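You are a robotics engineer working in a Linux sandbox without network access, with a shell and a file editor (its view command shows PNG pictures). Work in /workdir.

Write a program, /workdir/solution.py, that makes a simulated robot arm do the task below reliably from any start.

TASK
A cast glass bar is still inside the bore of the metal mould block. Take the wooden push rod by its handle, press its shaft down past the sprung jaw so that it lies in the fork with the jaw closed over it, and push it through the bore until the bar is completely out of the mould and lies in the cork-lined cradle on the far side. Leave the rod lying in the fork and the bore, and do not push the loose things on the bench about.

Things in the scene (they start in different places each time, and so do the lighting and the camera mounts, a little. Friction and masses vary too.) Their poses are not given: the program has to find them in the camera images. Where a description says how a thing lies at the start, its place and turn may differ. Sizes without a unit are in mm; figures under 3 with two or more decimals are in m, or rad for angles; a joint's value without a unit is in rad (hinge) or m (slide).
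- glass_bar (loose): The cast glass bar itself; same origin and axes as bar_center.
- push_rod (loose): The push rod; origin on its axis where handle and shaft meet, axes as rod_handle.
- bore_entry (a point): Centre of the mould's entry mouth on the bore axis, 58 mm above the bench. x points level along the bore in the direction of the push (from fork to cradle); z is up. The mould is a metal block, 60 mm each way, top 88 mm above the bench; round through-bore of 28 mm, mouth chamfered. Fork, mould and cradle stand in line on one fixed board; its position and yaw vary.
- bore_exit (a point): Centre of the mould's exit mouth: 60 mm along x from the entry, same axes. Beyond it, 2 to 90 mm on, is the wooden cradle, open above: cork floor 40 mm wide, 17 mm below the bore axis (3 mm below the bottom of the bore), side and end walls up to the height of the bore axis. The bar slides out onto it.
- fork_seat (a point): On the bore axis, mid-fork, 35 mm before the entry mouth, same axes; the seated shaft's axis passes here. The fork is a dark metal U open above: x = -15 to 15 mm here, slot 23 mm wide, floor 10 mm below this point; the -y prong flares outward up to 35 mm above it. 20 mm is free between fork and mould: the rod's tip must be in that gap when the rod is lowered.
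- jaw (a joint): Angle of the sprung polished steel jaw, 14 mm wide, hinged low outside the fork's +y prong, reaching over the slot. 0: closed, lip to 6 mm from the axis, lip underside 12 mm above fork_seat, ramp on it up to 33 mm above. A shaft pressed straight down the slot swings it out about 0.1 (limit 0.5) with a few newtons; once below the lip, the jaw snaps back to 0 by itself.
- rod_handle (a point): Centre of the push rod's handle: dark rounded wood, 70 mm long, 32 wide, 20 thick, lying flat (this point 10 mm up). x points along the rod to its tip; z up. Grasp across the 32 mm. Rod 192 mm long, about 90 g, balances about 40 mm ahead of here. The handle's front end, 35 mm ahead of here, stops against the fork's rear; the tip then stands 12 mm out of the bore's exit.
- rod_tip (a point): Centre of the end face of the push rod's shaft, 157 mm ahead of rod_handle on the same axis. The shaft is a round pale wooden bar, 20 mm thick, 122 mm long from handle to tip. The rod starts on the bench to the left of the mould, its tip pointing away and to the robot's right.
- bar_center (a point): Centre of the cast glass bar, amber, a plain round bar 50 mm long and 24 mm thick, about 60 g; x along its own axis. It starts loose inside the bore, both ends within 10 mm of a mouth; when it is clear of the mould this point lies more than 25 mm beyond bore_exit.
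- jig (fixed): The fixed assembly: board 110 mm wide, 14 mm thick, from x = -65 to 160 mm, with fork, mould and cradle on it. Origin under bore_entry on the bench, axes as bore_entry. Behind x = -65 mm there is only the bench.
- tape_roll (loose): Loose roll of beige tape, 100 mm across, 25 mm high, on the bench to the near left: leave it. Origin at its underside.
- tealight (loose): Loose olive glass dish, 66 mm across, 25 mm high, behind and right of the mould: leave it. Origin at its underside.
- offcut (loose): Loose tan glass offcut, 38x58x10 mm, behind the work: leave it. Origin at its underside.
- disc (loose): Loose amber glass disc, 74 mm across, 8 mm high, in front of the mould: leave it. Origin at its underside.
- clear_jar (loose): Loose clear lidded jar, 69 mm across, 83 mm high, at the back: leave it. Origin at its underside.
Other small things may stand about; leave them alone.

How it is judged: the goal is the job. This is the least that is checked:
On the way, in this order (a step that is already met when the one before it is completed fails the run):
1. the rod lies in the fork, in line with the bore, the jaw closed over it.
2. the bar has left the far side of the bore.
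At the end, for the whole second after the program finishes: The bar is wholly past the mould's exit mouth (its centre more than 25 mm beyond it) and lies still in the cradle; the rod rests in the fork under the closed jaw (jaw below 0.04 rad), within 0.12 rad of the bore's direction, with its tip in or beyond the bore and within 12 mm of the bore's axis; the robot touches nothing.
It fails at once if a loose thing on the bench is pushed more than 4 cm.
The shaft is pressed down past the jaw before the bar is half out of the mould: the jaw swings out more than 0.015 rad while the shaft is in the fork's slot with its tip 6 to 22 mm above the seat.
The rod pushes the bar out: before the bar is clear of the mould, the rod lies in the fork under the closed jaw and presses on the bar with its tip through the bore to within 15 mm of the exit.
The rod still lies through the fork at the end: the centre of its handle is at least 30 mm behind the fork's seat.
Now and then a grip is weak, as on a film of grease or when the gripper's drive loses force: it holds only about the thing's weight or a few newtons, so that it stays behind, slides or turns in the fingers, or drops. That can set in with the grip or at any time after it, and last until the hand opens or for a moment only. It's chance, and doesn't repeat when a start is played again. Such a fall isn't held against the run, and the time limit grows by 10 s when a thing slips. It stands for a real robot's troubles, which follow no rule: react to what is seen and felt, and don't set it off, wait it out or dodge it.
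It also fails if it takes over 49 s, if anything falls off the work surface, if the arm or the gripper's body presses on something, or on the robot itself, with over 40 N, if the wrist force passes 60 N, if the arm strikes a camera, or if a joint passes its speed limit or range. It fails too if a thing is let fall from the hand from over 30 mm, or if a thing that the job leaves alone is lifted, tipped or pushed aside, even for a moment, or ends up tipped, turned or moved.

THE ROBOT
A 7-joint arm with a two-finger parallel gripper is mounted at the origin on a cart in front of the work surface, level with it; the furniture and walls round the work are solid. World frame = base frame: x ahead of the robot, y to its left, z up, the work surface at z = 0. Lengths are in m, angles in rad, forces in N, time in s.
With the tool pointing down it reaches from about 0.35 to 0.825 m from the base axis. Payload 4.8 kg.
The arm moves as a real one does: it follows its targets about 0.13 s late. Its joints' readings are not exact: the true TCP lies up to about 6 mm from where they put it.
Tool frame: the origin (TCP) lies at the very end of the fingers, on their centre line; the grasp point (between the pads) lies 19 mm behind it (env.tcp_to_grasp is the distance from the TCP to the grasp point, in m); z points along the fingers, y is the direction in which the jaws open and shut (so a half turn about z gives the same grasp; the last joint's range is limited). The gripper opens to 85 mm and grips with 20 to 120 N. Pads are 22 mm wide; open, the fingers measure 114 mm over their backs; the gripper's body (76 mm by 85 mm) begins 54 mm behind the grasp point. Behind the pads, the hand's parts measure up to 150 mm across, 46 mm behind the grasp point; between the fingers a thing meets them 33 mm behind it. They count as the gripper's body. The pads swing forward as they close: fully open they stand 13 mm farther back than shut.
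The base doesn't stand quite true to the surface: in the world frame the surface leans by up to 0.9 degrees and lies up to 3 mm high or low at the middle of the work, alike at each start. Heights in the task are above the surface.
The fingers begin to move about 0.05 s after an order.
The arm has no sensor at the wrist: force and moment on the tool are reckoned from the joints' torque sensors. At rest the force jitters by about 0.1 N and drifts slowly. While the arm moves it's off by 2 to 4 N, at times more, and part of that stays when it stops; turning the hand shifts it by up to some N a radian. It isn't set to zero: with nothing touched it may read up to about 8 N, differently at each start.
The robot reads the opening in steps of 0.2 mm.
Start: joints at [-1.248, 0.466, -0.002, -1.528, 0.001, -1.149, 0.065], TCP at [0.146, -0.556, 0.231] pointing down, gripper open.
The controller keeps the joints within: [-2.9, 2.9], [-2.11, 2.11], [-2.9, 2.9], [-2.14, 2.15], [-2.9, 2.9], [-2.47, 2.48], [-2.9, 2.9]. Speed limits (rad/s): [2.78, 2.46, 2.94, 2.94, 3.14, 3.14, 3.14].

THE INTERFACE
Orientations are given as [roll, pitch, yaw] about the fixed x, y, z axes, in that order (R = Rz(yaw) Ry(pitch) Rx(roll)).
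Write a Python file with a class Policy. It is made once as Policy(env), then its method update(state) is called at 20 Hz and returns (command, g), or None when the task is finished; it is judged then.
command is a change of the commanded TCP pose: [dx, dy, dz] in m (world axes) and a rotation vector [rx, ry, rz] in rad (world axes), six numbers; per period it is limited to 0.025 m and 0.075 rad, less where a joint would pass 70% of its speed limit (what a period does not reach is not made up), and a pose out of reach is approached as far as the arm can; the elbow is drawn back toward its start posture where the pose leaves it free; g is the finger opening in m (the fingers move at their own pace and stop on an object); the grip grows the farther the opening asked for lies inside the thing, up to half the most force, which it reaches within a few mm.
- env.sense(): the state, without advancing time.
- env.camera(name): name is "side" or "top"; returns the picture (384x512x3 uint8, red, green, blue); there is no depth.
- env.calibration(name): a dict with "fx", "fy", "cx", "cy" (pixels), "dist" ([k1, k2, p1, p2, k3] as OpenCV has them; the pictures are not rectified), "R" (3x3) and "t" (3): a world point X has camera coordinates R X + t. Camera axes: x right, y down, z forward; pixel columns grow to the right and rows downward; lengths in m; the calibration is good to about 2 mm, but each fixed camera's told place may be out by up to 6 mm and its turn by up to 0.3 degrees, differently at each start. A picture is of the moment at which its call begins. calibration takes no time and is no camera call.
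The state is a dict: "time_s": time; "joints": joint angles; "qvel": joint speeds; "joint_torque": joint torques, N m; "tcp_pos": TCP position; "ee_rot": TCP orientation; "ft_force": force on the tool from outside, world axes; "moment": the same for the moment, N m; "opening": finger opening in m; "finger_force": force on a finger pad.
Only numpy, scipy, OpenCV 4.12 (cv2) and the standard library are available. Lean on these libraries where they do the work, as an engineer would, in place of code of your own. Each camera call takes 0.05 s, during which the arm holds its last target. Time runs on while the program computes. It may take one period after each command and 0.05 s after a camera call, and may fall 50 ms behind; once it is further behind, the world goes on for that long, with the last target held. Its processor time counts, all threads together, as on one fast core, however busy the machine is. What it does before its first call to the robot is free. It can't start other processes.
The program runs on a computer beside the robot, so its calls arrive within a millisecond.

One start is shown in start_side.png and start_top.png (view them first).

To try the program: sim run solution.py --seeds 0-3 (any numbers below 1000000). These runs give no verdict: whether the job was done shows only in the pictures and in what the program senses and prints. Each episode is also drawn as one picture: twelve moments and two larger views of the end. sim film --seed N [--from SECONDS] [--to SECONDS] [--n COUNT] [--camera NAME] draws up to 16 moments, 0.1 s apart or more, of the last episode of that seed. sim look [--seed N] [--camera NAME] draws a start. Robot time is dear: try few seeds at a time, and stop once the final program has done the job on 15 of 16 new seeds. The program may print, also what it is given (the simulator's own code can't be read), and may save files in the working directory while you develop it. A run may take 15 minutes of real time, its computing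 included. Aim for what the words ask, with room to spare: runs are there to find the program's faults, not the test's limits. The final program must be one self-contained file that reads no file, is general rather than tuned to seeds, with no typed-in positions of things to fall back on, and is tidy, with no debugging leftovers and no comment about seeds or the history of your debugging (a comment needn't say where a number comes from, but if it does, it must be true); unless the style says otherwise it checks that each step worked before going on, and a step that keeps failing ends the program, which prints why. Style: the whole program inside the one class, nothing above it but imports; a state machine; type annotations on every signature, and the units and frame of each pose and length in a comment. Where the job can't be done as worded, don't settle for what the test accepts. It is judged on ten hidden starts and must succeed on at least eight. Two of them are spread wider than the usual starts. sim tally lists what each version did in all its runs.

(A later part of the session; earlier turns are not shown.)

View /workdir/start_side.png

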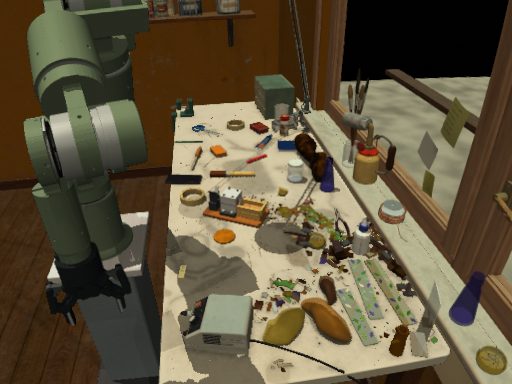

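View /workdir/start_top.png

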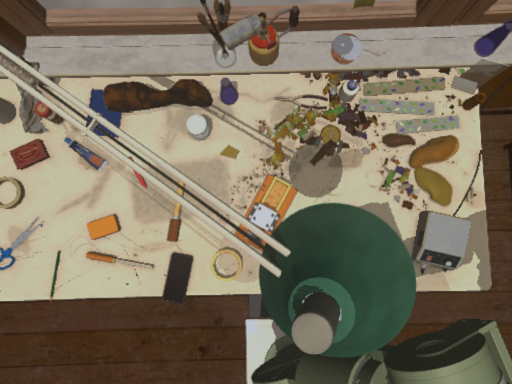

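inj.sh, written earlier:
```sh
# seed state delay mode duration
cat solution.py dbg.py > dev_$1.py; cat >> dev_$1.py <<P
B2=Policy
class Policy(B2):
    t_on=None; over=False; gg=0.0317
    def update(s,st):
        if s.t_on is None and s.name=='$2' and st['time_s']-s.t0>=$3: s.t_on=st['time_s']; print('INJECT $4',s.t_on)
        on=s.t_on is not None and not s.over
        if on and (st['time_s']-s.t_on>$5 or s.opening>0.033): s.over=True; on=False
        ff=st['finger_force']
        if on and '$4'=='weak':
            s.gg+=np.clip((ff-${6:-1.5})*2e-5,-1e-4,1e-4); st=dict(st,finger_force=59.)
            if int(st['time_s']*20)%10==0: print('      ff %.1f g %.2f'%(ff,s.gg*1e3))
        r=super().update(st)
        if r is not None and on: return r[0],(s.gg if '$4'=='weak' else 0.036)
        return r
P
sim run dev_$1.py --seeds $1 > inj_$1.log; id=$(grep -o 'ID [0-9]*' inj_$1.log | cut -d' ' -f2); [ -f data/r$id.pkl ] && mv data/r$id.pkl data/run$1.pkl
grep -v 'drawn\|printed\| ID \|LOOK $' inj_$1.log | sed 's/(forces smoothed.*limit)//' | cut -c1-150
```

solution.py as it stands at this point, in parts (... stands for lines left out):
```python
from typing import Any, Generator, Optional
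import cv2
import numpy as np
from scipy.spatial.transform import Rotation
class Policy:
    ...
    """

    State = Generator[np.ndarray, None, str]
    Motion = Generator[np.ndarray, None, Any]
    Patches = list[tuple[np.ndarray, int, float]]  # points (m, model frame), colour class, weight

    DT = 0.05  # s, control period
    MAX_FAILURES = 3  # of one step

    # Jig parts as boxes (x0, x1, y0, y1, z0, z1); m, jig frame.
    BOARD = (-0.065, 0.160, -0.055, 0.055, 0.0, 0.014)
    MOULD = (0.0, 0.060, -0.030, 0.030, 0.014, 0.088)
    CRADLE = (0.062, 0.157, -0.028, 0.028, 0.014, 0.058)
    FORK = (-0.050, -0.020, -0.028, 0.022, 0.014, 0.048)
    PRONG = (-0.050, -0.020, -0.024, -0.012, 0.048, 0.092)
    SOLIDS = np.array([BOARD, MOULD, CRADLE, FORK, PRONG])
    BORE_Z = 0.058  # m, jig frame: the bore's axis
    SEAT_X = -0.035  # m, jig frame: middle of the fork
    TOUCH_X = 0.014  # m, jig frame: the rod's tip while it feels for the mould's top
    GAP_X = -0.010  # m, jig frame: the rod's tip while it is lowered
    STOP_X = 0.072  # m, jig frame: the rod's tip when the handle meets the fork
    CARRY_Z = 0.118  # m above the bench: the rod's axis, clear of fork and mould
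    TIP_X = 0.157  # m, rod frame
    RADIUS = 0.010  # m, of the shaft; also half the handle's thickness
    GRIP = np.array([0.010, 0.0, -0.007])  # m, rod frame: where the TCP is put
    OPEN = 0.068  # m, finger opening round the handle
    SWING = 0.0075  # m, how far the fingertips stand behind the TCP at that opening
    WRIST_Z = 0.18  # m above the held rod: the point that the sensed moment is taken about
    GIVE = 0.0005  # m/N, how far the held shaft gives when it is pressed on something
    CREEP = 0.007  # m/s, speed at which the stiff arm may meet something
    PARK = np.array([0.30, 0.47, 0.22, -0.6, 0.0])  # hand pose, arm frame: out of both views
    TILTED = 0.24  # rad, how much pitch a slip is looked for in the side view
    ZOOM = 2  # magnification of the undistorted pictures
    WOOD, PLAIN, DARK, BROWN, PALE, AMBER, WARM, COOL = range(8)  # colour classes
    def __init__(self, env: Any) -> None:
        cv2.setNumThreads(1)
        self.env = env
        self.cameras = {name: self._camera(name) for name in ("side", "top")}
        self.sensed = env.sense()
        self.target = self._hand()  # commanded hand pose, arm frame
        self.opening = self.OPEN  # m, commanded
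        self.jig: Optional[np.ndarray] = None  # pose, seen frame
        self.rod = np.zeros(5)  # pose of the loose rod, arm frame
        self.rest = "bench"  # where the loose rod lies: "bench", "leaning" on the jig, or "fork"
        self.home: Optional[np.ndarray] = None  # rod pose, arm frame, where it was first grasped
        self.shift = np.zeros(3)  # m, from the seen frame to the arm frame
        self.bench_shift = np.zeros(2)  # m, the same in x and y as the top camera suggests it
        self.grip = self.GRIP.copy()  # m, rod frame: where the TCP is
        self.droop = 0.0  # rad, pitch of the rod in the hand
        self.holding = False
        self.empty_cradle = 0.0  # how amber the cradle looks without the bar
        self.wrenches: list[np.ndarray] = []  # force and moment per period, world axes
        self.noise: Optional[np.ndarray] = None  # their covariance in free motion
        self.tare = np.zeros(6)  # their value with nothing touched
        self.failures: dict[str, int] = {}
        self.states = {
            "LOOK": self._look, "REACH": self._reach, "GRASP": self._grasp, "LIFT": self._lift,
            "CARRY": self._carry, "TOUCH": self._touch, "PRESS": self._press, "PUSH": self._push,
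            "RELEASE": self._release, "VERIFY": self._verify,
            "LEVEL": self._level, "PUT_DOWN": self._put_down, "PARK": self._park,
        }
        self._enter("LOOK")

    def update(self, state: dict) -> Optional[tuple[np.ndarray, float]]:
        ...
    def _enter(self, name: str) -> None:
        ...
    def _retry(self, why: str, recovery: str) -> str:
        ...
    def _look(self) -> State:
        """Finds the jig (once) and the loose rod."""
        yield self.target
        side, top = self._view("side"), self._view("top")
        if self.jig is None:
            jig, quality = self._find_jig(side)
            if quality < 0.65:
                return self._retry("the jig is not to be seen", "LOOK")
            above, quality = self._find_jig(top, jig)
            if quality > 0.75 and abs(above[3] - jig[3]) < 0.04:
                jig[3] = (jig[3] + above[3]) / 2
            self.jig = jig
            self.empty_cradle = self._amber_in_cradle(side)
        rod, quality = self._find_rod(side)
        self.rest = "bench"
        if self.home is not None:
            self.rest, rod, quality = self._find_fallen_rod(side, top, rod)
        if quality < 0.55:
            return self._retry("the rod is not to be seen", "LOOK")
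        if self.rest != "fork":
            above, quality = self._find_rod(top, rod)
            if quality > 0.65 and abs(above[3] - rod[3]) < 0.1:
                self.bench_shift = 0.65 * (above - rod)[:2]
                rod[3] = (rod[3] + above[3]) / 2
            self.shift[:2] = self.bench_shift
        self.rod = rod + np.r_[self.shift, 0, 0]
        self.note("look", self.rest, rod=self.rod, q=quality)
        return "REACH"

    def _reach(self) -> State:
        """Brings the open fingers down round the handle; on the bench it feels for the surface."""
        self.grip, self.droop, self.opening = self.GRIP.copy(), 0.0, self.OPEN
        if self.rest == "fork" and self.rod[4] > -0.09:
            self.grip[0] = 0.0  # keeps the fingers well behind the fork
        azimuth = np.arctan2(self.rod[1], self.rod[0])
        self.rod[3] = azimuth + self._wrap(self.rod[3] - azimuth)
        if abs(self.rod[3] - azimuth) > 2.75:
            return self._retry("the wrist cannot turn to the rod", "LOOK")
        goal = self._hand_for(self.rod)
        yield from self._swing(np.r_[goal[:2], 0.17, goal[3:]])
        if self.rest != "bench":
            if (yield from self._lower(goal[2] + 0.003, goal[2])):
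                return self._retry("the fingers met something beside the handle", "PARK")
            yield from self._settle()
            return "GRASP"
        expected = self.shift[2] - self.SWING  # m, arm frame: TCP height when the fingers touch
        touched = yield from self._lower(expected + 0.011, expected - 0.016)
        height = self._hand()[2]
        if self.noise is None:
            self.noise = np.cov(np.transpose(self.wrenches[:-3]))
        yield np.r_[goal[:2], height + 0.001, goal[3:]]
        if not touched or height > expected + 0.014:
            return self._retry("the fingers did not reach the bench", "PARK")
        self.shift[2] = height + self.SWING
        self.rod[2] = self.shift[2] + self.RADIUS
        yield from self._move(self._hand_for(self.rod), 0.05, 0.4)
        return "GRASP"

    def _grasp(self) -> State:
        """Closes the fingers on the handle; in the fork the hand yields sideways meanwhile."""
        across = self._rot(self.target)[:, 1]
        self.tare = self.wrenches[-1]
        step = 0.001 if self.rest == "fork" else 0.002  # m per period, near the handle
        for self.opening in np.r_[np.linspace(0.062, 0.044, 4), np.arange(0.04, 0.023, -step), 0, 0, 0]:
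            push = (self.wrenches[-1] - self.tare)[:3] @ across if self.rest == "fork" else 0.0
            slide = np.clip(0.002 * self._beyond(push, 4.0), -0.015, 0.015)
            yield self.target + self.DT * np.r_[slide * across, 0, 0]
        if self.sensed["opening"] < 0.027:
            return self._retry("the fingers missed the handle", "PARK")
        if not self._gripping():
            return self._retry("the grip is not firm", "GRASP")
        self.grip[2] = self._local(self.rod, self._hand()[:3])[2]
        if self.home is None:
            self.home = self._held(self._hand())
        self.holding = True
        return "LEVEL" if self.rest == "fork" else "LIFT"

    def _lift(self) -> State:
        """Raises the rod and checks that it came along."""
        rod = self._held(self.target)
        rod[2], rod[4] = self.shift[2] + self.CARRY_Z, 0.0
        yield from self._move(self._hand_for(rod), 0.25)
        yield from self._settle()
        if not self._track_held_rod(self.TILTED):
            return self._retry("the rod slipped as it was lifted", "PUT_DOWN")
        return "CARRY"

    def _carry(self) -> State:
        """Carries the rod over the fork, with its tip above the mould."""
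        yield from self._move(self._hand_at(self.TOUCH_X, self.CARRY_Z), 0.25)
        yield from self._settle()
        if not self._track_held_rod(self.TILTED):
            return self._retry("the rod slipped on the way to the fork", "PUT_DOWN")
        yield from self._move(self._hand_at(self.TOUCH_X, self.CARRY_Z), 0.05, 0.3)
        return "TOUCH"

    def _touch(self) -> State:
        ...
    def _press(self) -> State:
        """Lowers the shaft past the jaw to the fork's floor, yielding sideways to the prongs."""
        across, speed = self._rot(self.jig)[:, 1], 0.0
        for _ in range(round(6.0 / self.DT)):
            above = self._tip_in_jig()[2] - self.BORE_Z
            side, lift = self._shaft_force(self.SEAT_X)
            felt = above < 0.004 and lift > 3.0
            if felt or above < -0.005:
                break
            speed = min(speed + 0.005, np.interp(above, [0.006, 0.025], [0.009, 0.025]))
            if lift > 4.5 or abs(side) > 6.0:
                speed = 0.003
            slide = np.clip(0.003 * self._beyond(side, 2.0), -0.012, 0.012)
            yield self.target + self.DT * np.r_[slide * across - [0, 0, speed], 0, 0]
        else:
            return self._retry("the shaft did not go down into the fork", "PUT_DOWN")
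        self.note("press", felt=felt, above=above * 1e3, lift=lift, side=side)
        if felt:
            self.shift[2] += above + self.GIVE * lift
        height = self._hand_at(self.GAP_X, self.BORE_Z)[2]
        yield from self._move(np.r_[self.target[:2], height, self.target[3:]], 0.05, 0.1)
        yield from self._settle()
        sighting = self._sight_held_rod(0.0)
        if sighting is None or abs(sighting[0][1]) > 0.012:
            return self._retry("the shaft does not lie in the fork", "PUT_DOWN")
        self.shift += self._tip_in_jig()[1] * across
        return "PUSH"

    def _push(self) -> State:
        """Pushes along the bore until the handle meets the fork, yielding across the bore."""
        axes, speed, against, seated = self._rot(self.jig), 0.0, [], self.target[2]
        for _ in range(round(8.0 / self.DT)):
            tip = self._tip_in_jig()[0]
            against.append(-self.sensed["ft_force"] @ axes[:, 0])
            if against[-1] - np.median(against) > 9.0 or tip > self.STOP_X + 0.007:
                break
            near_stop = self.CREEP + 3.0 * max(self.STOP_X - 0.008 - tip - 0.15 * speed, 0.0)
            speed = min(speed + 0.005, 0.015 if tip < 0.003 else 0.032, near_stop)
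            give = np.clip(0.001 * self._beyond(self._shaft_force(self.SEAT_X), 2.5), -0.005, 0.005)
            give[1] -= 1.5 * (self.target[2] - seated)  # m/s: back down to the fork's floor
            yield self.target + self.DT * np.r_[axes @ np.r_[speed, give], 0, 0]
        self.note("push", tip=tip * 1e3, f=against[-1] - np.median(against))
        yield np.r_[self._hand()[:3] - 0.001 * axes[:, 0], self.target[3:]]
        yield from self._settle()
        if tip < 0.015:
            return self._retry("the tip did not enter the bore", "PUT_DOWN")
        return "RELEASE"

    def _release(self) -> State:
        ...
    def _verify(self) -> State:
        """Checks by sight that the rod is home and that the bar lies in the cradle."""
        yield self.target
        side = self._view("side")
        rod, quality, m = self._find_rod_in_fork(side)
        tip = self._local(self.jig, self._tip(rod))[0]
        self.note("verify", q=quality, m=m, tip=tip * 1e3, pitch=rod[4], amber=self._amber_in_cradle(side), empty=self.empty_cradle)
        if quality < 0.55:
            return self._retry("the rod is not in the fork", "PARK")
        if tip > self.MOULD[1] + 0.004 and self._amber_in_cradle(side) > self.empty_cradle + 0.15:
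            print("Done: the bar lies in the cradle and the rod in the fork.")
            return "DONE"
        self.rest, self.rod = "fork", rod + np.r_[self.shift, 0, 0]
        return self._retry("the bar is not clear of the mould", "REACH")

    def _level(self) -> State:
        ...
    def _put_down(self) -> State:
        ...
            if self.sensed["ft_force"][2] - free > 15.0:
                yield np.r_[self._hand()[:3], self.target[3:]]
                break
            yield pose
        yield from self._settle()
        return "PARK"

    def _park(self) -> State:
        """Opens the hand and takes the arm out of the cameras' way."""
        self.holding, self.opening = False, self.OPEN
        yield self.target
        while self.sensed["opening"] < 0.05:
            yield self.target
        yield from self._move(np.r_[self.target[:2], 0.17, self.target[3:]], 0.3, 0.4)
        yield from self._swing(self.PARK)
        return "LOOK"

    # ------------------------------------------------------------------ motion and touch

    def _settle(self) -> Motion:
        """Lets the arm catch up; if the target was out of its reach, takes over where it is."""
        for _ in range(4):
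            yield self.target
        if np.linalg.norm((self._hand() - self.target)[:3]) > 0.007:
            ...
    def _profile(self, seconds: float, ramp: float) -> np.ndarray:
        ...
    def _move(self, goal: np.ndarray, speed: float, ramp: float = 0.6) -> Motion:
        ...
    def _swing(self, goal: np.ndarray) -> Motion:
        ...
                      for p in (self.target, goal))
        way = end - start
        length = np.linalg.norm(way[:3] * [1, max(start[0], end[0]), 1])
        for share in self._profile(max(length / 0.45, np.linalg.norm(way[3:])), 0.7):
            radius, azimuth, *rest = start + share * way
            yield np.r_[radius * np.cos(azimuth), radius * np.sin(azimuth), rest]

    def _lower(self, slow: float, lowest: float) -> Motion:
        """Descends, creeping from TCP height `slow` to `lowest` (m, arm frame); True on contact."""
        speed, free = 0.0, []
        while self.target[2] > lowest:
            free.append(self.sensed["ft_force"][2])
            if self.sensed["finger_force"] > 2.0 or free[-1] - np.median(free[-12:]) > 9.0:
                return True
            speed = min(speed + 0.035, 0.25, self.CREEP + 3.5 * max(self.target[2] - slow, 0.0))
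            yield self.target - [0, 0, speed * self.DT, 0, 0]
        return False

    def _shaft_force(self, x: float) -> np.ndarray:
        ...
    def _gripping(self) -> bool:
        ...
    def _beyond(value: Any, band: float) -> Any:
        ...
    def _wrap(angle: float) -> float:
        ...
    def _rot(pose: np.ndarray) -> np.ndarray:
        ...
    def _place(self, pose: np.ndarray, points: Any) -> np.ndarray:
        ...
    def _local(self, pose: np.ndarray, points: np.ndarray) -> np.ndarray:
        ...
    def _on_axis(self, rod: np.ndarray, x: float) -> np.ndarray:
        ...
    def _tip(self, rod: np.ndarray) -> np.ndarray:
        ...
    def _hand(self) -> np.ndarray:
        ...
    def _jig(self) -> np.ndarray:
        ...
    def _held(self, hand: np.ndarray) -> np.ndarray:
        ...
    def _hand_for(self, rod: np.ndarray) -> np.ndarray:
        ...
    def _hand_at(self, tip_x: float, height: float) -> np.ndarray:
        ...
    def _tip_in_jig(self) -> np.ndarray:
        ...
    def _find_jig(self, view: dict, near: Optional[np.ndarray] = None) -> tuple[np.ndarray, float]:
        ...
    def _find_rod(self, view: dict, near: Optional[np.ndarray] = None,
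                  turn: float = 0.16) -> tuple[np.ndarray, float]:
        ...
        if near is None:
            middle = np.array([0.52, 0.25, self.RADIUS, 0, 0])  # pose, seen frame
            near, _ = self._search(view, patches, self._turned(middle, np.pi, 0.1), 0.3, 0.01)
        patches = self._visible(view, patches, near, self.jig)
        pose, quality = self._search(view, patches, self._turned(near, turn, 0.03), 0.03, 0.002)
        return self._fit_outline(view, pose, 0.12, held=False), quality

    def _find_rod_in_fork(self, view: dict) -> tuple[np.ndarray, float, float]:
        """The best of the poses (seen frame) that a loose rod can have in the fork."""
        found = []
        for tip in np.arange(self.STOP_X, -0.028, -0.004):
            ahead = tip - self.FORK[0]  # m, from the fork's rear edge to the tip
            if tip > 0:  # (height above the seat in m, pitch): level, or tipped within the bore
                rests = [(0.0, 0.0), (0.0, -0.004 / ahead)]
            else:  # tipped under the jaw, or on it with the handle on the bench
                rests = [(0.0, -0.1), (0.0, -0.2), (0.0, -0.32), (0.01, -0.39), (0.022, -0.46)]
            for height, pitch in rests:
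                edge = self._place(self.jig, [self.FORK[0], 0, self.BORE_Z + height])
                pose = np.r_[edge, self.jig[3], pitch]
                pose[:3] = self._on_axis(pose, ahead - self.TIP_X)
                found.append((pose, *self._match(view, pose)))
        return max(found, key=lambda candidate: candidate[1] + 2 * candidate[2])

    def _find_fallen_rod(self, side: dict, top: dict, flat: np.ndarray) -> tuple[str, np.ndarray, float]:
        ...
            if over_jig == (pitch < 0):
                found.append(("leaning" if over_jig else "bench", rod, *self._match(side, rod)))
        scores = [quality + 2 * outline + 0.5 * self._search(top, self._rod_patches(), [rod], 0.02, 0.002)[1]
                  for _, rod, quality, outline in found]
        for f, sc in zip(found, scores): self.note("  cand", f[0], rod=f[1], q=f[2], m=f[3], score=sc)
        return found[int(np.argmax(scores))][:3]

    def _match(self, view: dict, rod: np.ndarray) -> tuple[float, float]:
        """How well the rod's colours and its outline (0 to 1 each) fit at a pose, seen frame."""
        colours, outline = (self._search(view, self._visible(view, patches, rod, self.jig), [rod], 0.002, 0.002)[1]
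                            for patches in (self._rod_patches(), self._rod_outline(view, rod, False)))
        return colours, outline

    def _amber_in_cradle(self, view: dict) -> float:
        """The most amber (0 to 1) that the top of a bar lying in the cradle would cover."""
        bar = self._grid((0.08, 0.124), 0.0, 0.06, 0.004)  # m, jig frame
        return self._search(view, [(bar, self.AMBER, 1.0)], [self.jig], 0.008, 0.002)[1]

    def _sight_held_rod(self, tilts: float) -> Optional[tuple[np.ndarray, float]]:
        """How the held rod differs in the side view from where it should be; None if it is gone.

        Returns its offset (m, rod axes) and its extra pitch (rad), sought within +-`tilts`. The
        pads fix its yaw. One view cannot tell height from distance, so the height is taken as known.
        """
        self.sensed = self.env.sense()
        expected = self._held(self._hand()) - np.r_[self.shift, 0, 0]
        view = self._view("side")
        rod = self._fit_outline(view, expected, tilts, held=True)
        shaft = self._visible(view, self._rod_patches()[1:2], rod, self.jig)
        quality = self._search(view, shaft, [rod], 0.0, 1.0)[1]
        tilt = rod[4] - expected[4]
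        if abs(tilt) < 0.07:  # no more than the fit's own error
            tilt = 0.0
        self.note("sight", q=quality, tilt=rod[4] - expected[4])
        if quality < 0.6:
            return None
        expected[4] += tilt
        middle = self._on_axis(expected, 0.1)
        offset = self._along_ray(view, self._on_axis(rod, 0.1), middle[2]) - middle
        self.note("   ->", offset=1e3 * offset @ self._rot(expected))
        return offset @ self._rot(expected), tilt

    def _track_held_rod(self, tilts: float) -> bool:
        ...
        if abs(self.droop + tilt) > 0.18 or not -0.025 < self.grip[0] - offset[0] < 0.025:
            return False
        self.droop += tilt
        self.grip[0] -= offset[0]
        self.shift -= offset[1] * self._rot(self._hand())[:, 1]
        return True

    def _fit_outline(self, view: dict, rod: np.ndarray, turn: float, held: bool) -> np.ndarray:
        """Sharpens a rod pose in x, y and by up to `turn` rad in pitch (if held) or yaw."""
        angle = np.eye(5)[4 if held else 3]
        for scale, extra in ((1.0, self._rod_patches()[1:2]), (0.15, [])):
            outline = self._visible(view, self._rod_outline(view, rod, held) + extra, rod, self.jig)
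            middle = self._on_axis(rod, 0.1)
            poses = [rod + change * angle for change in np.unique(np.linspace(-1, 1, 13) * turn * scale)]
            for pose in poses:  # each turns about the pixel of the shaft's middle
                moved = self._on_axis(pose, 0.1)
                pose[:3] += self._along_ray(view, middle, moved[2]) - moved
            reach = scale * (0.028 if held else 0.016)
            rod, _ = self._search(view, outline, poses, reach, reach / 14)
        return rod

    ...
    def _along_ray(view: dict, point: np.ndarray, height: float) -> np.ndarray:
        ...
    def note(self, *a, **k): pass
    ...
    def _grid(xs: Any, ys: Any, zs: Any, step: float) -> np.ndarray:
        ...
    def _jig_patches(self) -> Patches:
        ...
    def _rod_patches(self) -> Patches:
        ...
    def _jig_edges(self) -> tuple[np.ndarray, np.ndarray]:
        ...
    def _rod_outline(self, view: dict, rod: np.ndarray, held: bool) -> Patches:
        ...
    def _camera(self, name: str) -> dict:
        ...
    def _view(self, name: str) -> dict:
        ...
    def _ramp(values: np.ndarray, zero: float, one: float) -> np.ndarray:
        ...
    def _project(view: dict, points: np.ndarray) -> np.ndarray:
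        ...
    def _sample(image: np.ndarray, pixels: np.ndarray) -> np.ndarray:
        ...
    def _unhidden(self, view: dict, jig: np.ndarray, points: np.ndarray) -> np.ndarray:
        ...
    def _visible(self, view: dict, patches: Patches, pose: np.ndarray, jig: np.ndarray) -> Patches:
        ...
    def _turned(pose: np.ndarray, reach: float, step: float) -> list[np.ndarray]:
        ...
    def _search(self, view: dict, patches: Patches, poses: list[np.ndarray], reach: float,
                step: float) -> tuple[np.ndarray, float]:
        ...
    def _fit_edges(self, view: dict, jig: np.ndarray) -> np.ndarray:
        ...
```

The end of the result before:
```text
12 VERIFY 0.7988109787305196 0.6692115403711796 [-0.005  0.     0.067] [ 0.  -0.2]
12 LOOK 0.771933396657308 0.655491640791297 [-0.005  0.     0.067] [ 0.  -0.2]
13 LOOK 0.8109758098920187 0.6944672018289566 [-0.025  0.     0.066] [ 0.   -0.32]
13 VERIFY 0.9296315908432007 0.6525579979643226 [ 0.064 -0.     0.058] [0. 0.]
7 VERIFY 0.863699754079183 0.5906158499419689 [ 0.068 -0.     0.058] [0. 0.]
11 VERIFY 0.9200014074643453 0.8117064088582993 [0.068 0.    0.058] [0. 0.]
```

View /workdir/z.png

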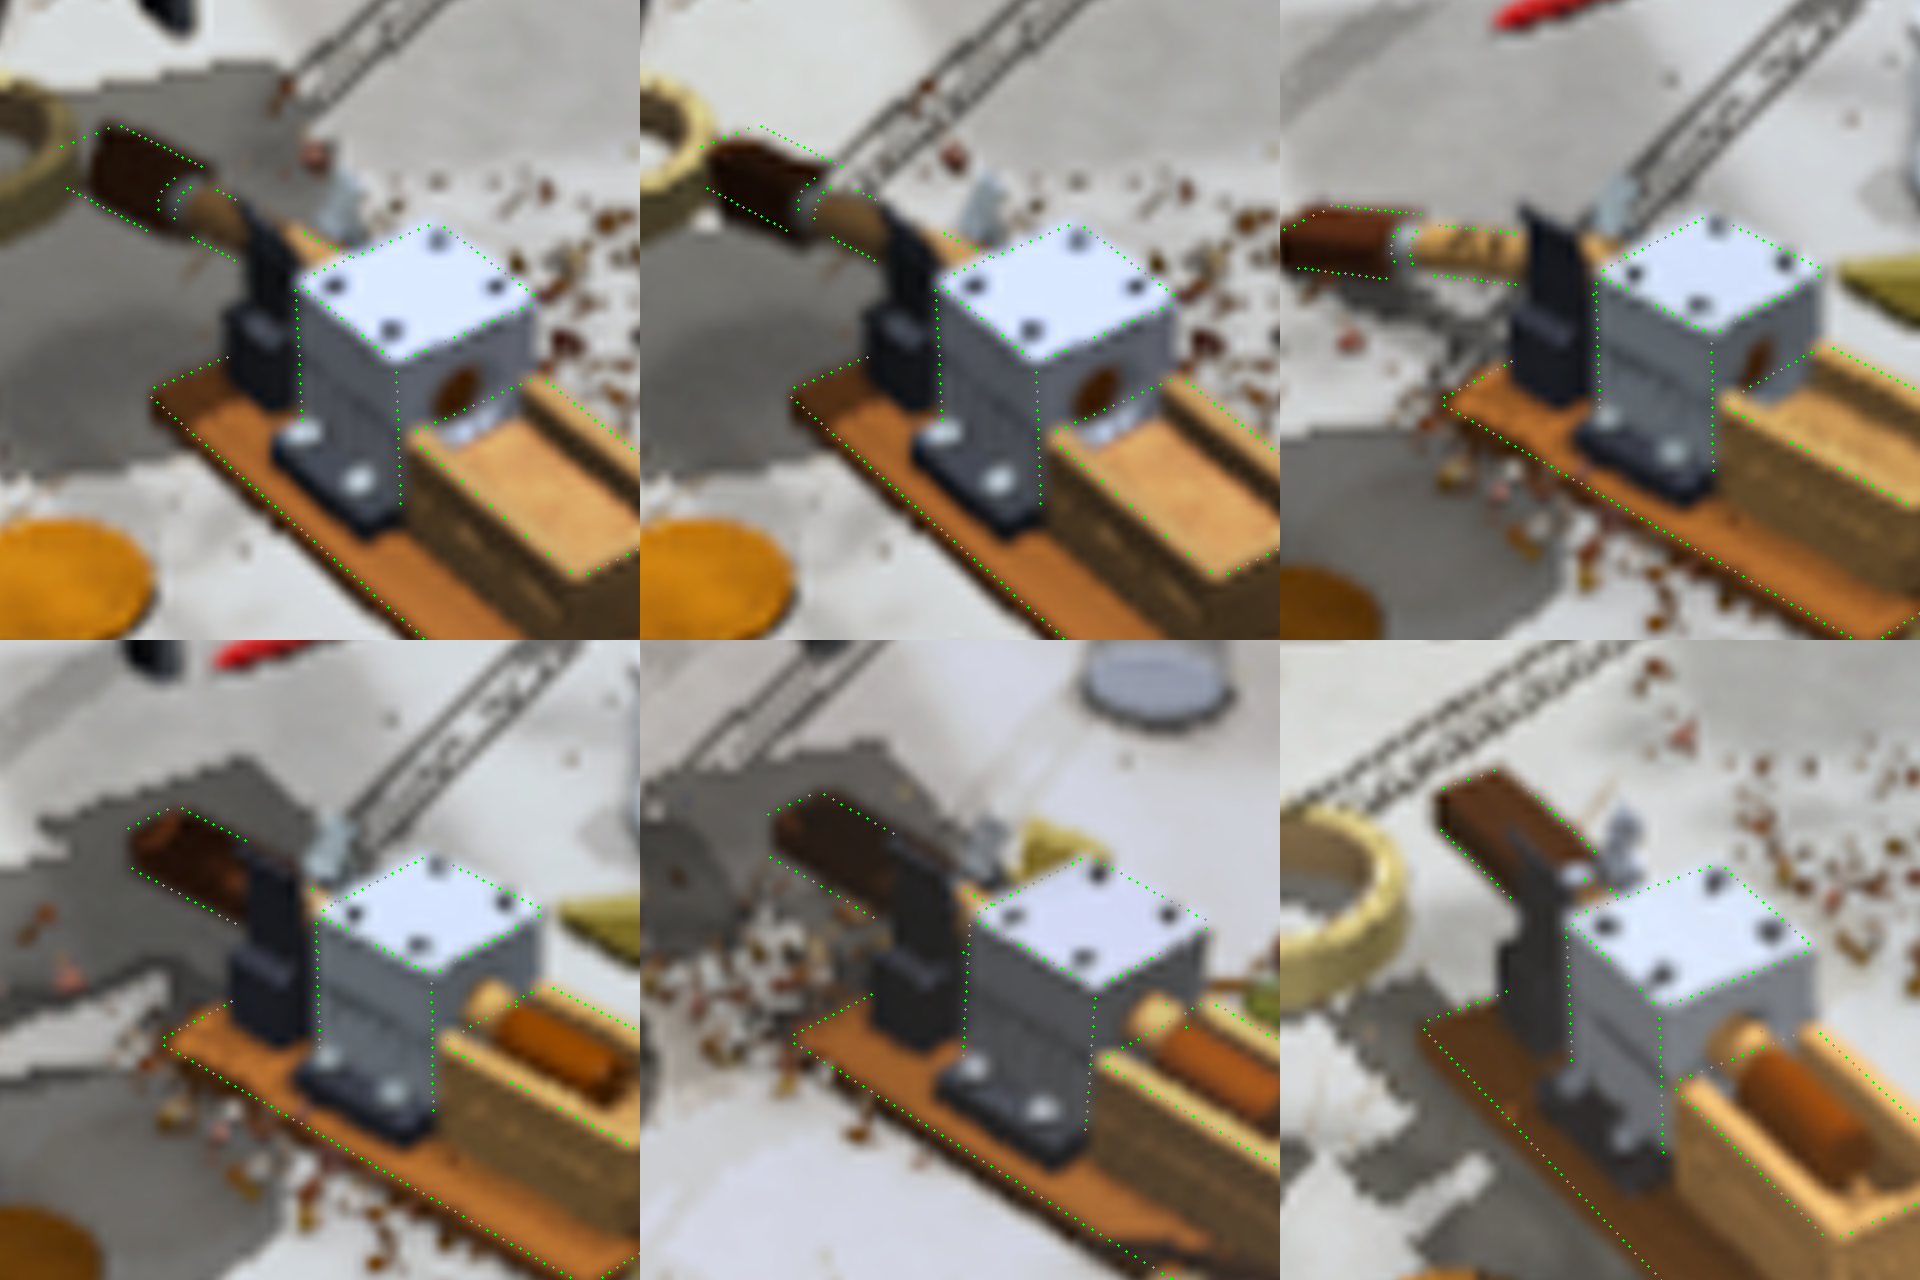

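```bash
cd /workdir; python3 - <<'E'
s=open('solution.py').read()
def rep(a,b,new):
    global s
    i=s.index(a);j=s.index(b,i);s=s[:i]+new+s[j:]
def sub(a,b):
    global s
    assert a in s,a
    s=s.replace(a,b)
sub("MAX_FAILURES = 3","MAX_FAILURES = 4")
rep("    GRIP = ","    OPEN =",'''    # Where the TCP is put (m, rod frame), by how the loose rod lies. A leaning rod's height is
    # uncertain, so it is taken deep; one in the bore is taken well behind the fork.
    GRIPS = {"bench": (0.010, 0.0, -0.008), "bore": (0.0, 0.0, -0.008),
             "fork": (0.016, 0.0, -0.012), "leaning": (0.016, 0.0, -0.012)}
''')
sub('''  # where the loose rod lies: "bench", "leaning" on the jig, or "fork"''',"  # how it lies: a key of GRIPS")
sub("self.grip = self.GRIP.copy()  #",'self.grip = np.array(self.GRIPS["bench"])  #')
sub("        self.empty_cradle = 0.0","        self.pushed_home = False  # whether the last push felt the handle meet the fork\n        self.empty_cradle = 0.0")
sub("in x and y as the top camera suggests it","in x and y where the rod first lay")
rep("        rod, quality = self._find_rod(side)\n",'        self.rod = rod + np.r_','''        if self.home is None:
            rod, quality = self._find_rod(side)
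            above, from_above = self._find_rod(top, rod)
            if from_above > 0.65 and abs(above[3] - rod[3]) < 0.1:
                self.bench_shift = 0.65 * (above - rod)[:2]  # the top camera is trusted more
                rod[3] = (rod[3] + above[3]) / 2
        else:
            self.rest, rod, quality = self._find_fallen_rod(side, top)
        if quality < 0.55:
            return self._retry("the rod is not to be seen", "LOOK")
        if self.rest == "bench":
            self.shift[:2] = self.bench_shift
''')
rep("        self.grip, self.droop, self.opening = self.GRIP","        azimuth =",'''        self.grip, self.droop = np.array(self.GRIPS[self.rest]), 0.0
        self.opening = self.OPEN if self.rest == "bench" else 0.06
''')
rep("        yield from self._swing(np.r_[goal[:2], 0.17","        height = self._hand()[2]",'''        yield from self._swing(np.r_[goal[:2], min(self.target[2], 0.17), goal[3:]])
        if self.rest != "bench":
            if (yield from self._lower(goal[2] + 0.006, goal[2])):
                yield np.r_[goal[:2], self._hand()[2] + 0.004, goal[3:]]
            yield from self._settle()
            return "GRASP"
        expected = self.shift[2] - self.SWING  # m, arm frame: TCP height when the fingers touch
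        doubt = 0.011 if self.home is None else 0.007  # m
        touched = yield from self._lower(expected + doubt, expected - 0.016)
''')
rep("    def _grasp",'        if self.sensed["opening"] < 0.027','''    def _grasp(self) -> State:
        """Closes the fingers on the handle; on a rod in the fork the hand yields sideways."""
        across, guided = self._rot(self.target)[:, 1], self.rest in ("fork", "bore")
        self.tare = self.wrenches[-1]
        fast = np.arange(self.OPEN - 0.006, 0.04, -0.006)  # m, openings, one per period
        slow = np.arange(0.04, 0.023, -0.001 if guided else -0.002)
        for self.opening in np.r_[np.minimum(fast, 0.06), slow, 0, 0, 0]:
            push = (self.wrenches[-1] - self.tare)[:3] @ across if guided else 0.0
            slide = np.clip(0.002 * self._beyond(push, 4.0), -0.015, 0.015)
            target = self.target + self.DT * np.r_[slide * across, 0, 0]
            if self.sensed["finger_force"] > 2.0:  # the held rod must not be pressed down
                target[2] = max(target[2], self._hand()[2] - 0.0005)
            yield target
''')
sub('"LEVEL" if self.rest == "fork" else "LIFT"','"LEVEL" if guided else "LIFT"')
sub('''self._track_held_rod(self.TILTED):
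            return self._retry("the rod slipped as it was lifted"''','''self._track_held_rod(self.TILTED, known_height=self.rest == "bench"):
            return self._retry("the rod slipped as it was lifted"''')
sub('''        yield from self._move(self._hand_at(self.TOUCH_X, self.CARRY_Z), 0.25)
''','''        for target in self._move(self._hand_at(self.TOUCH_X, self.CARRY_Z), 0.25):
            if not self._gripping():
                return self._retry("the grip went weak", "PUT_DOWN")
            yield target
''')
sub('''        self.shift += self._tip_in_jig()[1] * across
''','''        if sighting[0][0] > 0.006:  # the rod slid forward, so the handle will meet the fork early
            self.grip[0] -= sighting[0][0]
        self.shift += self._tip_in_jig()[1] * across
''')
sub('''            if against[-1] - np.median(against) > 9.0 or tip''','''            self.pushed_home = against[-1] - np.median(against) > 9.0
            if self.pushed_home or tip''')
rep("        rod, quality, m = self._find_rod_in_fork(side)","    def _park",'''        rest, rod, quality, m = self._find_rod_in_fork(side)
        tip = self._local(self.jig, self._tip(rod))[0]
        self.note("verify", q=quality, m=m, tip=tip * 1e3, pitch=rod[4], amber=self._amber_in_cradle(side), empty=self.empty_cradle)
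        if quality < 0.55:
            return self._retry("the rod is not in the fork", "PARK")
        through = tip > self.STOP_X - (0.014 if self.pushed_home else 0.002)
        if through and self._amber_in_cradle(side) > self.empty_cradle + 0.15:
            print("Done: the bar lies in the cradle and the rod in the fork.")
            return "DONE"
        self.rest, self.rod = rest, rod + np.r_[self.shift, 0, 0]
        return self._retry("the bar is not clear of the mould", "REACH")

    def _level(self) -> State:
        """Levels a rod grasped again in the fork; one not yet in the bore is taken out anew."""
        tip = self._tip_in_jig()
        if self.rest == "bore":
            self.shift += tip[1] * self._rot(self.jig)[:, 1]
            yield from self._move(self._hand_at(tip[0], self.BORE_Z), 0.03, 0.3)
            return "PUSH"
        height = tip[2] + (tip[0] - self.FORK[0]) * np.tan(self.rod[4])  # m, at the fork's rear
        yield from self._move(self._hand_at(tip[0] - 0.008, height + 0.003), 0.08, 0.4)
        yield from self._back_out()
        return "LIFT"

    def _put_down(self) -> State:
        """Lays a slipped rod back where it first lay, so that it can be grasped afresh."""
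        yield from self._back_out()
        self.grip, self.droop = np.array(self.GRIPS["bench"]), 0.0
        goal = self._hand_for(self.home)
        # The hand comes down on an arc round the tip's place, a little more backward than that,
        # so that a hanging tip is drawn level and is not driven into the bench.
        length, ahead = self.TIP_X - self.grip[0], self._rot(goal)[:, 0]
        first, last = np.arcsin(np.array([self.CARRY_Z, 0.006]) / length)
        arc = [goal + length * np.r_[1.3 * (1 - np.cos(a)) * ahead + [0, 0, np.sin(a)], 0, 0]
               for a in first + (last - first) * self._profile(1.2, 0.6)]
        yield from self._move(np.r_[self.target[:2], arc[0][2], self.target[3:]], 0.2, 0.3)
        yield from self._move(arc[0], 0.25)
        free = self.sensed["ft_force"][2]
        for pose in arc:
            if self.sensed["ft_force"][2] - free > 20.0:
                yield np.r_[self._hand()[:3], self.target[3:]]
                break
            yield pose
        yield from self._settle()
        return "PARK"

''')
rep("    def _park","    # ------------------------------------------------------------------ motion",'''    def _park(self) -> State:
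        """Opens the hand and rises; near the jig it also clears the top camera's view."""
        self.holding, self.opening = False, 0.06
        for _ in range(5):
            yield self.target
        yield from self._move(np.r_[self.target[:2], 0.15, self.target[3:]], 0.3, 0.4)
        if np.linalg.norm(self.target[:2] - self.rod[:2]) > 0.04 or self.rest != "bench":
            yield from self._swing(self.PARK)
        yield from self._settle()
        return "LOOK"

''')
sub("near the jig it also clears the top camera's view.","away from the last grasp it also clears the top view.")
sub("    def _lower(",'''    def _back_out(self) -> Motion:
        """Draws the held rod back until its tip is behind the fork, if it is in or over it."""
        tip = self._tip_in_jig()
        if abs(tip[1]) < 0.03 and tip[0] > self.FORK[0]:
            back = (self.FORK[0] - 0.003 - tip[0]) * self._rot(self.jig)[:, 0]
            yield from self._move(self.target + np.r_[back, 0, 0], 0.1, 0.4)

    def _lower(''')
rep("    def _find_rod_in_fork","    def _match",'''    def _find_rod_in_fork(self, view: dict) -> Candidate:
        """The best of the poses that a loose rod can have in the fork."""
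        rests = []  # tip x (m, jig frame), height above the seat at the fork's rear (m), pitch
        for tip in np.arange(self.STOP_X, 0.002, -0.004):
            rests += [(tip, 0.0, 0.0), (tip, 0.0, -0.004 / (tip - self.FORK[0]))]
        for tip in np.arange(-0.002, -0.036, -0.005):
            for height in (0.0, 0.007, 0.014, 0.022):
                steepest = -(0.048 + height) / (0.142 - tip)  # with the handle's end on the bench
                shares = (1.0, 0.8, 0.55, 0.3) if height == 0 else (1.0, 0.8)
                rests += [(tip, height, share * steepest) for share in shares]
        found = []
        for tip, height, pitch in rests:
            edge = self._place(self.jig, [self.FORK[0], 0, self.BORE_Z + height])
            pose = np.r_[edge, self.jig[3], pitch]
            pose[:3] = self._on_axis(pose, tip - self.FORK[0] - self.TIP_X)
            found.append(("bore" if tip > 0 else "fork", pose, *self._match(view, pose)))
        return max(found, key=lambda candidate: candidate[2] + 2 * candidate[3])

    def _find_fallen_rod(self, side: dict, top: dict) -> tuple[str, np.ndarray, float]:
        """How a rod lies that was handled before, its pose (seen frame) and its colour match."""
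        found = [self._find_rod_in_fork(side)]
        for view in (side, top):
            flat, _ = self._find_rod(view)
            for pitch in (0.0, -0.25, -0.45):
                height = self.RADIUS - 0.035 * pitch  # m: the handle's rear end is on the bench
                near = np.r_[self._along_ray(view, flat[:3], height), flat[3], pitch]
                if pitch == 0 or self._over_jig(near, 0.08):
                    rod, _ = self._find_rod(side, near, 0.16 - pitch)
                    if self._over_jig(rod, 0.0) == (pitch < 0):
                        found.append(("leaning" if pitch else "bench", rod, *self._match(side, rod)))
        scores = [colours + 2 * outline
                  + 0.5 * self._search(top, self._rod_patches(), [rod], 0.02, 0.002)[1]
                  for _, rod, colours, outline in found]
        for f, sc in zip(found, scores): self.note("  cand", f[0], rod=f[1], q=f[2], m=f[3], score=sc)
        return found[int(np.argmax(scores))][:3]

    def _over_jig(self, rod: np.ndarray, margin: float) -> bool:
        """Whether a rod's shaft (seen frame) comes within `margin` m of fork, mould or cradle."""
        x, y, _ = self._local(self.jig, self._place(rod, self._grid((0.04, 0.15), 0, 0, 0.01))).T
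        return bool(np.any((abs(y) < self.MOULD[3] + margin)
                           & (x > self.FORK[0] - margin) & (x < self.CRADLE[1] + margin)))

''')
sub("\n\n    DT =","\n    # How a loose rod lies, its pose (seen frame), and how well its colours and its outline fit.\n    Candidate = tuple[str, np.ndarray, float, float]\n\n    DT =")
rep("    def _sight_held_rod","    def _fit_outline",'''    def _sight_held_rod(self, tilts: float,
                        known_height: bool = True) -> Optional[tuple[np.ndarray, float]]:
        """How the held rod differs in the side view from where it should be; None if it is gone.

        Returns its offset (m, rod axes) and its extra pitch (rad), sought within +-`tilts`; the
        pads fix its yaw. One view cannot tell height from distance, so either the rod's height or
        else its sideways place is taken as known.
        """
        self.sensed = self.env.sense()
        expected = self._held(self._hand()) - np.r_[self.shift, 0, 0]
        view = self._view("side")
        rod = self._fit_outline(view, expected, tilts, held=True)
        shaft = self._visible(view, self._rod_patches()[1:2], rod, self.jig)
        self.note("sight", q=self._search(view, shaft, [rod], 0.0, 1.0)[1], tilt=rod[4] - expected[4])
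        if self._search(view, shaft, [rod], 0.0, 1.0)[1] < 0.6:
            return None
        tilt = rod[4] - expected[4]
        if abs(tilt) < 0.07:  # no more than the fit's own error
            tilt = 0.0
        expected[4] += tilt
        eye, middle = self._local(expected, np.array([view["eye"], self._on_axis(rod, 0.1)]))
        known = 2 if known_height else 1
        middle -= (middle - eye) * middle[known] / (middle - eye)[known]
        self.note("   ->", offset=1e3 * (middle - [0.1, 0, 0]))
        return middle - [0.1, 0, 0], tilt

    def _track_held_rod(self, tilts: float, known_height: bool = True) -> bool:
        """Corrects the grip and the camera's shift by sight; False if the grip is no longer good."""
        sighting = self._sight_held_rod(tilts, known_height)
        if sighting is None or not self._gripping():
            return False
        offset, tilt = sighting
        grip = self.grip - offset * [1, 0, 1]
        if abs(self.droop + tilt) > 0.18 or abs(grip[0]) > 0.025:
            return False
        self.grip, self.droop = grip, self.droop + tilt
        self.shift -= offset[1] * self._rot(self._hand() * [0, 0, 0, 1, 0])[:, 1]
        return True

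''')
open('solution.py','w').write(s)
E
sed -i "s/s.gg+=np.clip((ff-\${6:-1.5})\*2e-5,-1e-4,1e-4)/s.gg=min(0.032,s.gg+np.clip((ff-\${6:-1.5})*1e-5,-1e-4,1e-4)-(0.004 if ff==0 and s.gg<0.0313 else 0))/" inj.sh
bash inj.sh 12 PRESS 0.9 drop 0.4 & bash inj.sh 14 CARRY 0.3 weak 0.5 0.5 > o14; wait; cat o14
```

```text
seed 12: ran (58.48 s, 1.72 s of it while the program computed)
  peaks : {'wrist_N': 27.41, 'joint_speed': 0.35}
        look bench rod=[ 0.515  0.328  0.01  -0.43   0.   ] q=0.936
    0.05 REACH tip [ 488.5 -612.3  238.4] shift [6.4 2.2 0. ] maxF 4 ff 0
    8.29 GRASP tip [-117.3  270.4    7.8] shift [ 6.4  2.2 -3.3] maxF 30 ff 0
    9.09 LIFT tip [-117.4  270.9   10.2] shift [ 6.4  2.2 -3.3] maxF 8 ff 59
        sight q=0.936 tilt=0.018
           -> offset=[-1.255  1.301 -0.   ]
    10.29 CARRY tip [-119.   271.2  119.9] shift [ 5.8  1.  -3.3] maxF 6 ff 59
    CARRY: the grip went weak; going on with PUT_DOWN.
    11.69 PUT_DOWN tip [  8.9  10.9 120.1] shift [ 5.8  1.  -3.3] maxF 6 ff 9
    16.44 PARK tip [-117.1  271.7   16.8] shift [ 5.8  1.  -3.3] maxF 9 ff 66
    17.74 LOOK tip [-116.9  270.6  163.3] shift [ 5.8  1.  -3.3] maxF 8 ff 0
          cand bore rod=[ 0.421  0.117  0.056 -1.06  -0.039] q=0.497 m=0.501 score=1.712
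          cand bench rod=[ 0.511  0.329  0.01  -0.442  0.   ] q=0.942 m=0.712 score=2.728
          cand bench rod=[0.203 0.544 0.01  1.53  0.   ] q=0.764 m=0.609 score=2.394
        look bench rod=[ 0.517  0.331  0.007 -0.442  0.   ] q=0.942
    17.79 REACH tip [-116.7  269.4  162.2] shift [ 6.4  2.2 -3.3] maxF 4 ff 0
    22.33 GRASP tip [-117.3  271.6    5.7] shift [ 6.4  2.2 -3.3] maxF 31 ff 0
    23.13 LIFT tip [-117.6  272.2   10.3] shift [ 6.4  2.2 -3.3] maxF 26 ff 57
        sight q=0.934 tilt=-0.006
           -> offset=[-0.713  2.212  0.   ]
    24.33 CARRY tip [-119.5  273.8  120.1] shift [ 5.4  0.2 -3.3] maxF 21 ff 59
        sight q=0.979 tilt=-0.006
           -> offset=[1.908 0.532 0.   ]
    26.38 TOUCH tip [ 15.8  -0.8 118. ] shift [ 5.  -0.1 -3.3] maxF 6 ff 59
        touch error=0.159 lift=3.068
        sight q=0.975 tilt=0.0
           -> offset=[-0.818 -0.228  0.   ]
    29.73 PRESS tip [-10.7   0.7 104.7] shift [ 5.2  0.  -3.2] maxF 6 ff 59
    INJECT drop 30.6833
    PRESS: the rod left the hand; going on with PARK.
    31.33 PARK tip [-9.6 -0.2 70.3] shift [ 5.2  0.  -3.2] maxF 5 ff 0
    33.98 LOOK tip [-341.6  127.4  230.8] shift [ 5.2  0.  -3.2] maxF 6 ff 0
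          cand fork rod=[ 0.395  0.163  0.022 -1.06  -0.322] q=0.785 m=0.685 score=2.48
          cand bench rod=[0.406 0.171 0.01  2.194 0.   ] q=0.712 m=0.585 score=2.136
          cand bench rod=[0.205 0.17  0.01  1.522 0.   ] q=0.81 m=0.62 score=2.475
        look fork rod=[ 0.4    0.163  0.019 -1.06  -0.322] q=0.785
    34.03 REACH tip [-342.   127.5  231. ] shift [ 5.2  0.  -3.2] maxF 4 ff 0
    38.57 GRASP tip [-8.8 -0.7 72.1] shift [ 5.2  0.  -3.2] maxF 6 ff 0
    39.77 LEVEL tip [-8.8  0.3 71.9] shift [ 5.2  0.  -3.2] maxF 5 ff 59
    41.37 LIFT tip [-55.3   0.4  61.5] shift [ 5.2  0.  -3.2] maxF 11 ff 60
        sight q=0.956 tilt=-0.012
           -> offset=[-1.966  0.     1.371]
    42.37 CARRY tip [-57.8  -0.8 120.7] shift [ 5.2  0.  -3.2] maxF 5 ff 60
        sight q=0.978 tilt=-0.022
           -> offset=[-0.147  0.773  0.   ]
    43.94 TOUCH tip [ 14.4   0.2 118.7] shift [ 4.5 -0.4 -3.2] maxF 6 ff 60
        touch error=-1.424 lift=2.74
        sight q=0.975 tilt=0.0
           -> offset=[ 2.125 -1.537  0.   ]
    47.44 PRESS tip [ -7.9  -0.5 104.8] shift [ 5.8  0.4 -4.6] maxF 6 ff 60
        press felt=1.0 above=-0.478 lift=5.111 side=-0.476
        sight q=0.753 tilt=0.0
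           -> offset=[-1.758  3.622  0.   ]
    50.59 PUSH tip [-9.6 -0.  54.8] shift [ 5.8  0.4 -2.5] maxF 9 ff 61
        push tip=69.932 f=9.621
    55.19 RELEASE tip [69.9 -0.3 58.6] shift [ 5.8  0.4 -2.5] maxF 16 ff 60
    56.89 VERIFY tip [ 69.2  -0.4 160.4] shift [ 5.8  0.4 -2.5] maxF 14 ff 0
        verify q=0.905 m=0.691 tip=68.0 pitch=0.0 amber=0.984 empty=0.127
    Done: the bar lies in the cradle and the rod in the fork.
    56.94 DONE tip [ 69.2  -0.6 160.1] shift [ 5.8  0.4 -2.5] maxF 4 ff 0
1 run
seed 14: ran (38.61 s, 1.51 s of it while the program computed)
  peaks : {'wrist_N': 34.49, 'joint_speed': 0.26}
        look bench rod=[ 0.476  0.305  0.01  -1.007  0.   ] q=0.939
    0.05 REACH tip [ 466.7 -665.1  238.4] shift [1.6 8.4 0. ] maxF 2 ff 0
    7.95 GRASP tip [-66.7 117.4   8.3] shift [ 1.6  8.4 -2.7] maxF 25 ff 0
    8.75 LIFT tip [-66.8 117.6  10.2] shift [ 1.6  8.4 -2.7] maxF 12 ff 59
        sight q=0.982 tilt=0.046
           -> offset=[ 2.256 -0.721  0.   ]
    9.95 CARRY tip [-64.5 117.  119.5] shift [ 2.2  8.8 -2.7] maxF 6 ff 59
    INJECT weak 10.2833
          ff 8.3 g 32.00
    CARRY: the grip went weak; going on with PUT_DOWN.
    10.83 PUT_DOWN tip [-20.2  50.5 119.6] shift [ 2.2  8.8 -2.7] maxF 5 ff 8
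    14.03 PARK tip [-66.2 116.2  16.3] shift [ 2.2  8.8 -2.7] maxF 5 ff 61
    15.33 LOOK tip [-68.4 115.9 162.2] shift [ 2.2  8.8 -2.7] maxF 5 ff 0
          cand bore rod=[ 0.445  0.122  0.058 -1.007  0.   ] q=0.45 m=0.507 score=1.659
          cand bench rod=[ 0.476  0.296  0.01  -1.042  0.   ] q=0.94 m=0.704 score=2.655
          cand bench rod=[ 0.831  0.58   0.01  -1.507  0.   ] q=0.734 m=0.556 score=2.223
        look bench rod=[ 0.478  0.305  0.007 -1.042  0.   ] q=0.94
    15.38 REACH tip [-67.9 116.2 161.1] shift [ 1.6  8.4 -2.7] maxF 1 ff 0
    20.18 GRASP tip [-65.9 112.8   6. ] shift [ 1.6  8.4 -2.8] maxF 28 ff 0
    20.98 LIFT tip [-66.1 113.6  10. ] shift [ 1.6  8.4 -2.8] maxF 34 ff 57
        sight q=0.983 tilt=0.022
           -> offset=[1.752 0.243 0.   ]
    22.18 CARRY tip [-64.  113.3 119.1] shift [ 1.4  8.3 -2.8] maxF 34 ff 59
        sight q=0.995 tilt=0.01
           -> offset=[1.163 0.908 0.   ]
    23.93 TOUCH tip [ 16.2  -0.5 119. ] shift [ 0.6  7.8 -2.8] maxF 5 ff 59
        touch error=-1.397 lift=2.746
        sight q=0.992 tilt=0.0
           -> offset=[ 0.77  -0.844 -0.   ]
    27.38 PRESS tip [ -8.5   0.4 105.3] shift [ 1.4  8.3 -4.2] maxF 5 ff 59
        press felt=1.0 above=-0.473 lift=3.249 side=-0.914
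        sight q=0.966 tilt=0.0
           -> offset=[-2.236  2.835  0.   ]
    30.53 PUSH tip [-9.6 -0.  55.7] shift [ 1.3  8.2 -3. ] maxF 6 ff 60
        push tip=71.431 f=12.218
    35.38 RELEASE tip [71.4 -0.4 58.3] shift [ 1.3  8.2 -3. ] maxF 16 ff 60
    37.03 VERIFY tip [ 70.7  -0.8 160.2] shift [ 1.3  8.2 -3. ] maxF 13 ff 0
        verify q=0.896 m=0.717 tip=68.0 pitch=0.0 amber=0.99 empty=0.196
    Done: the bar lies in the cradle and the rod in the fork.
    37.08 DONE tip [ 70.7  -1.  159.8] shift [ 1.3  8.2 -3. ] maxF 3 ff 0
1 run
```

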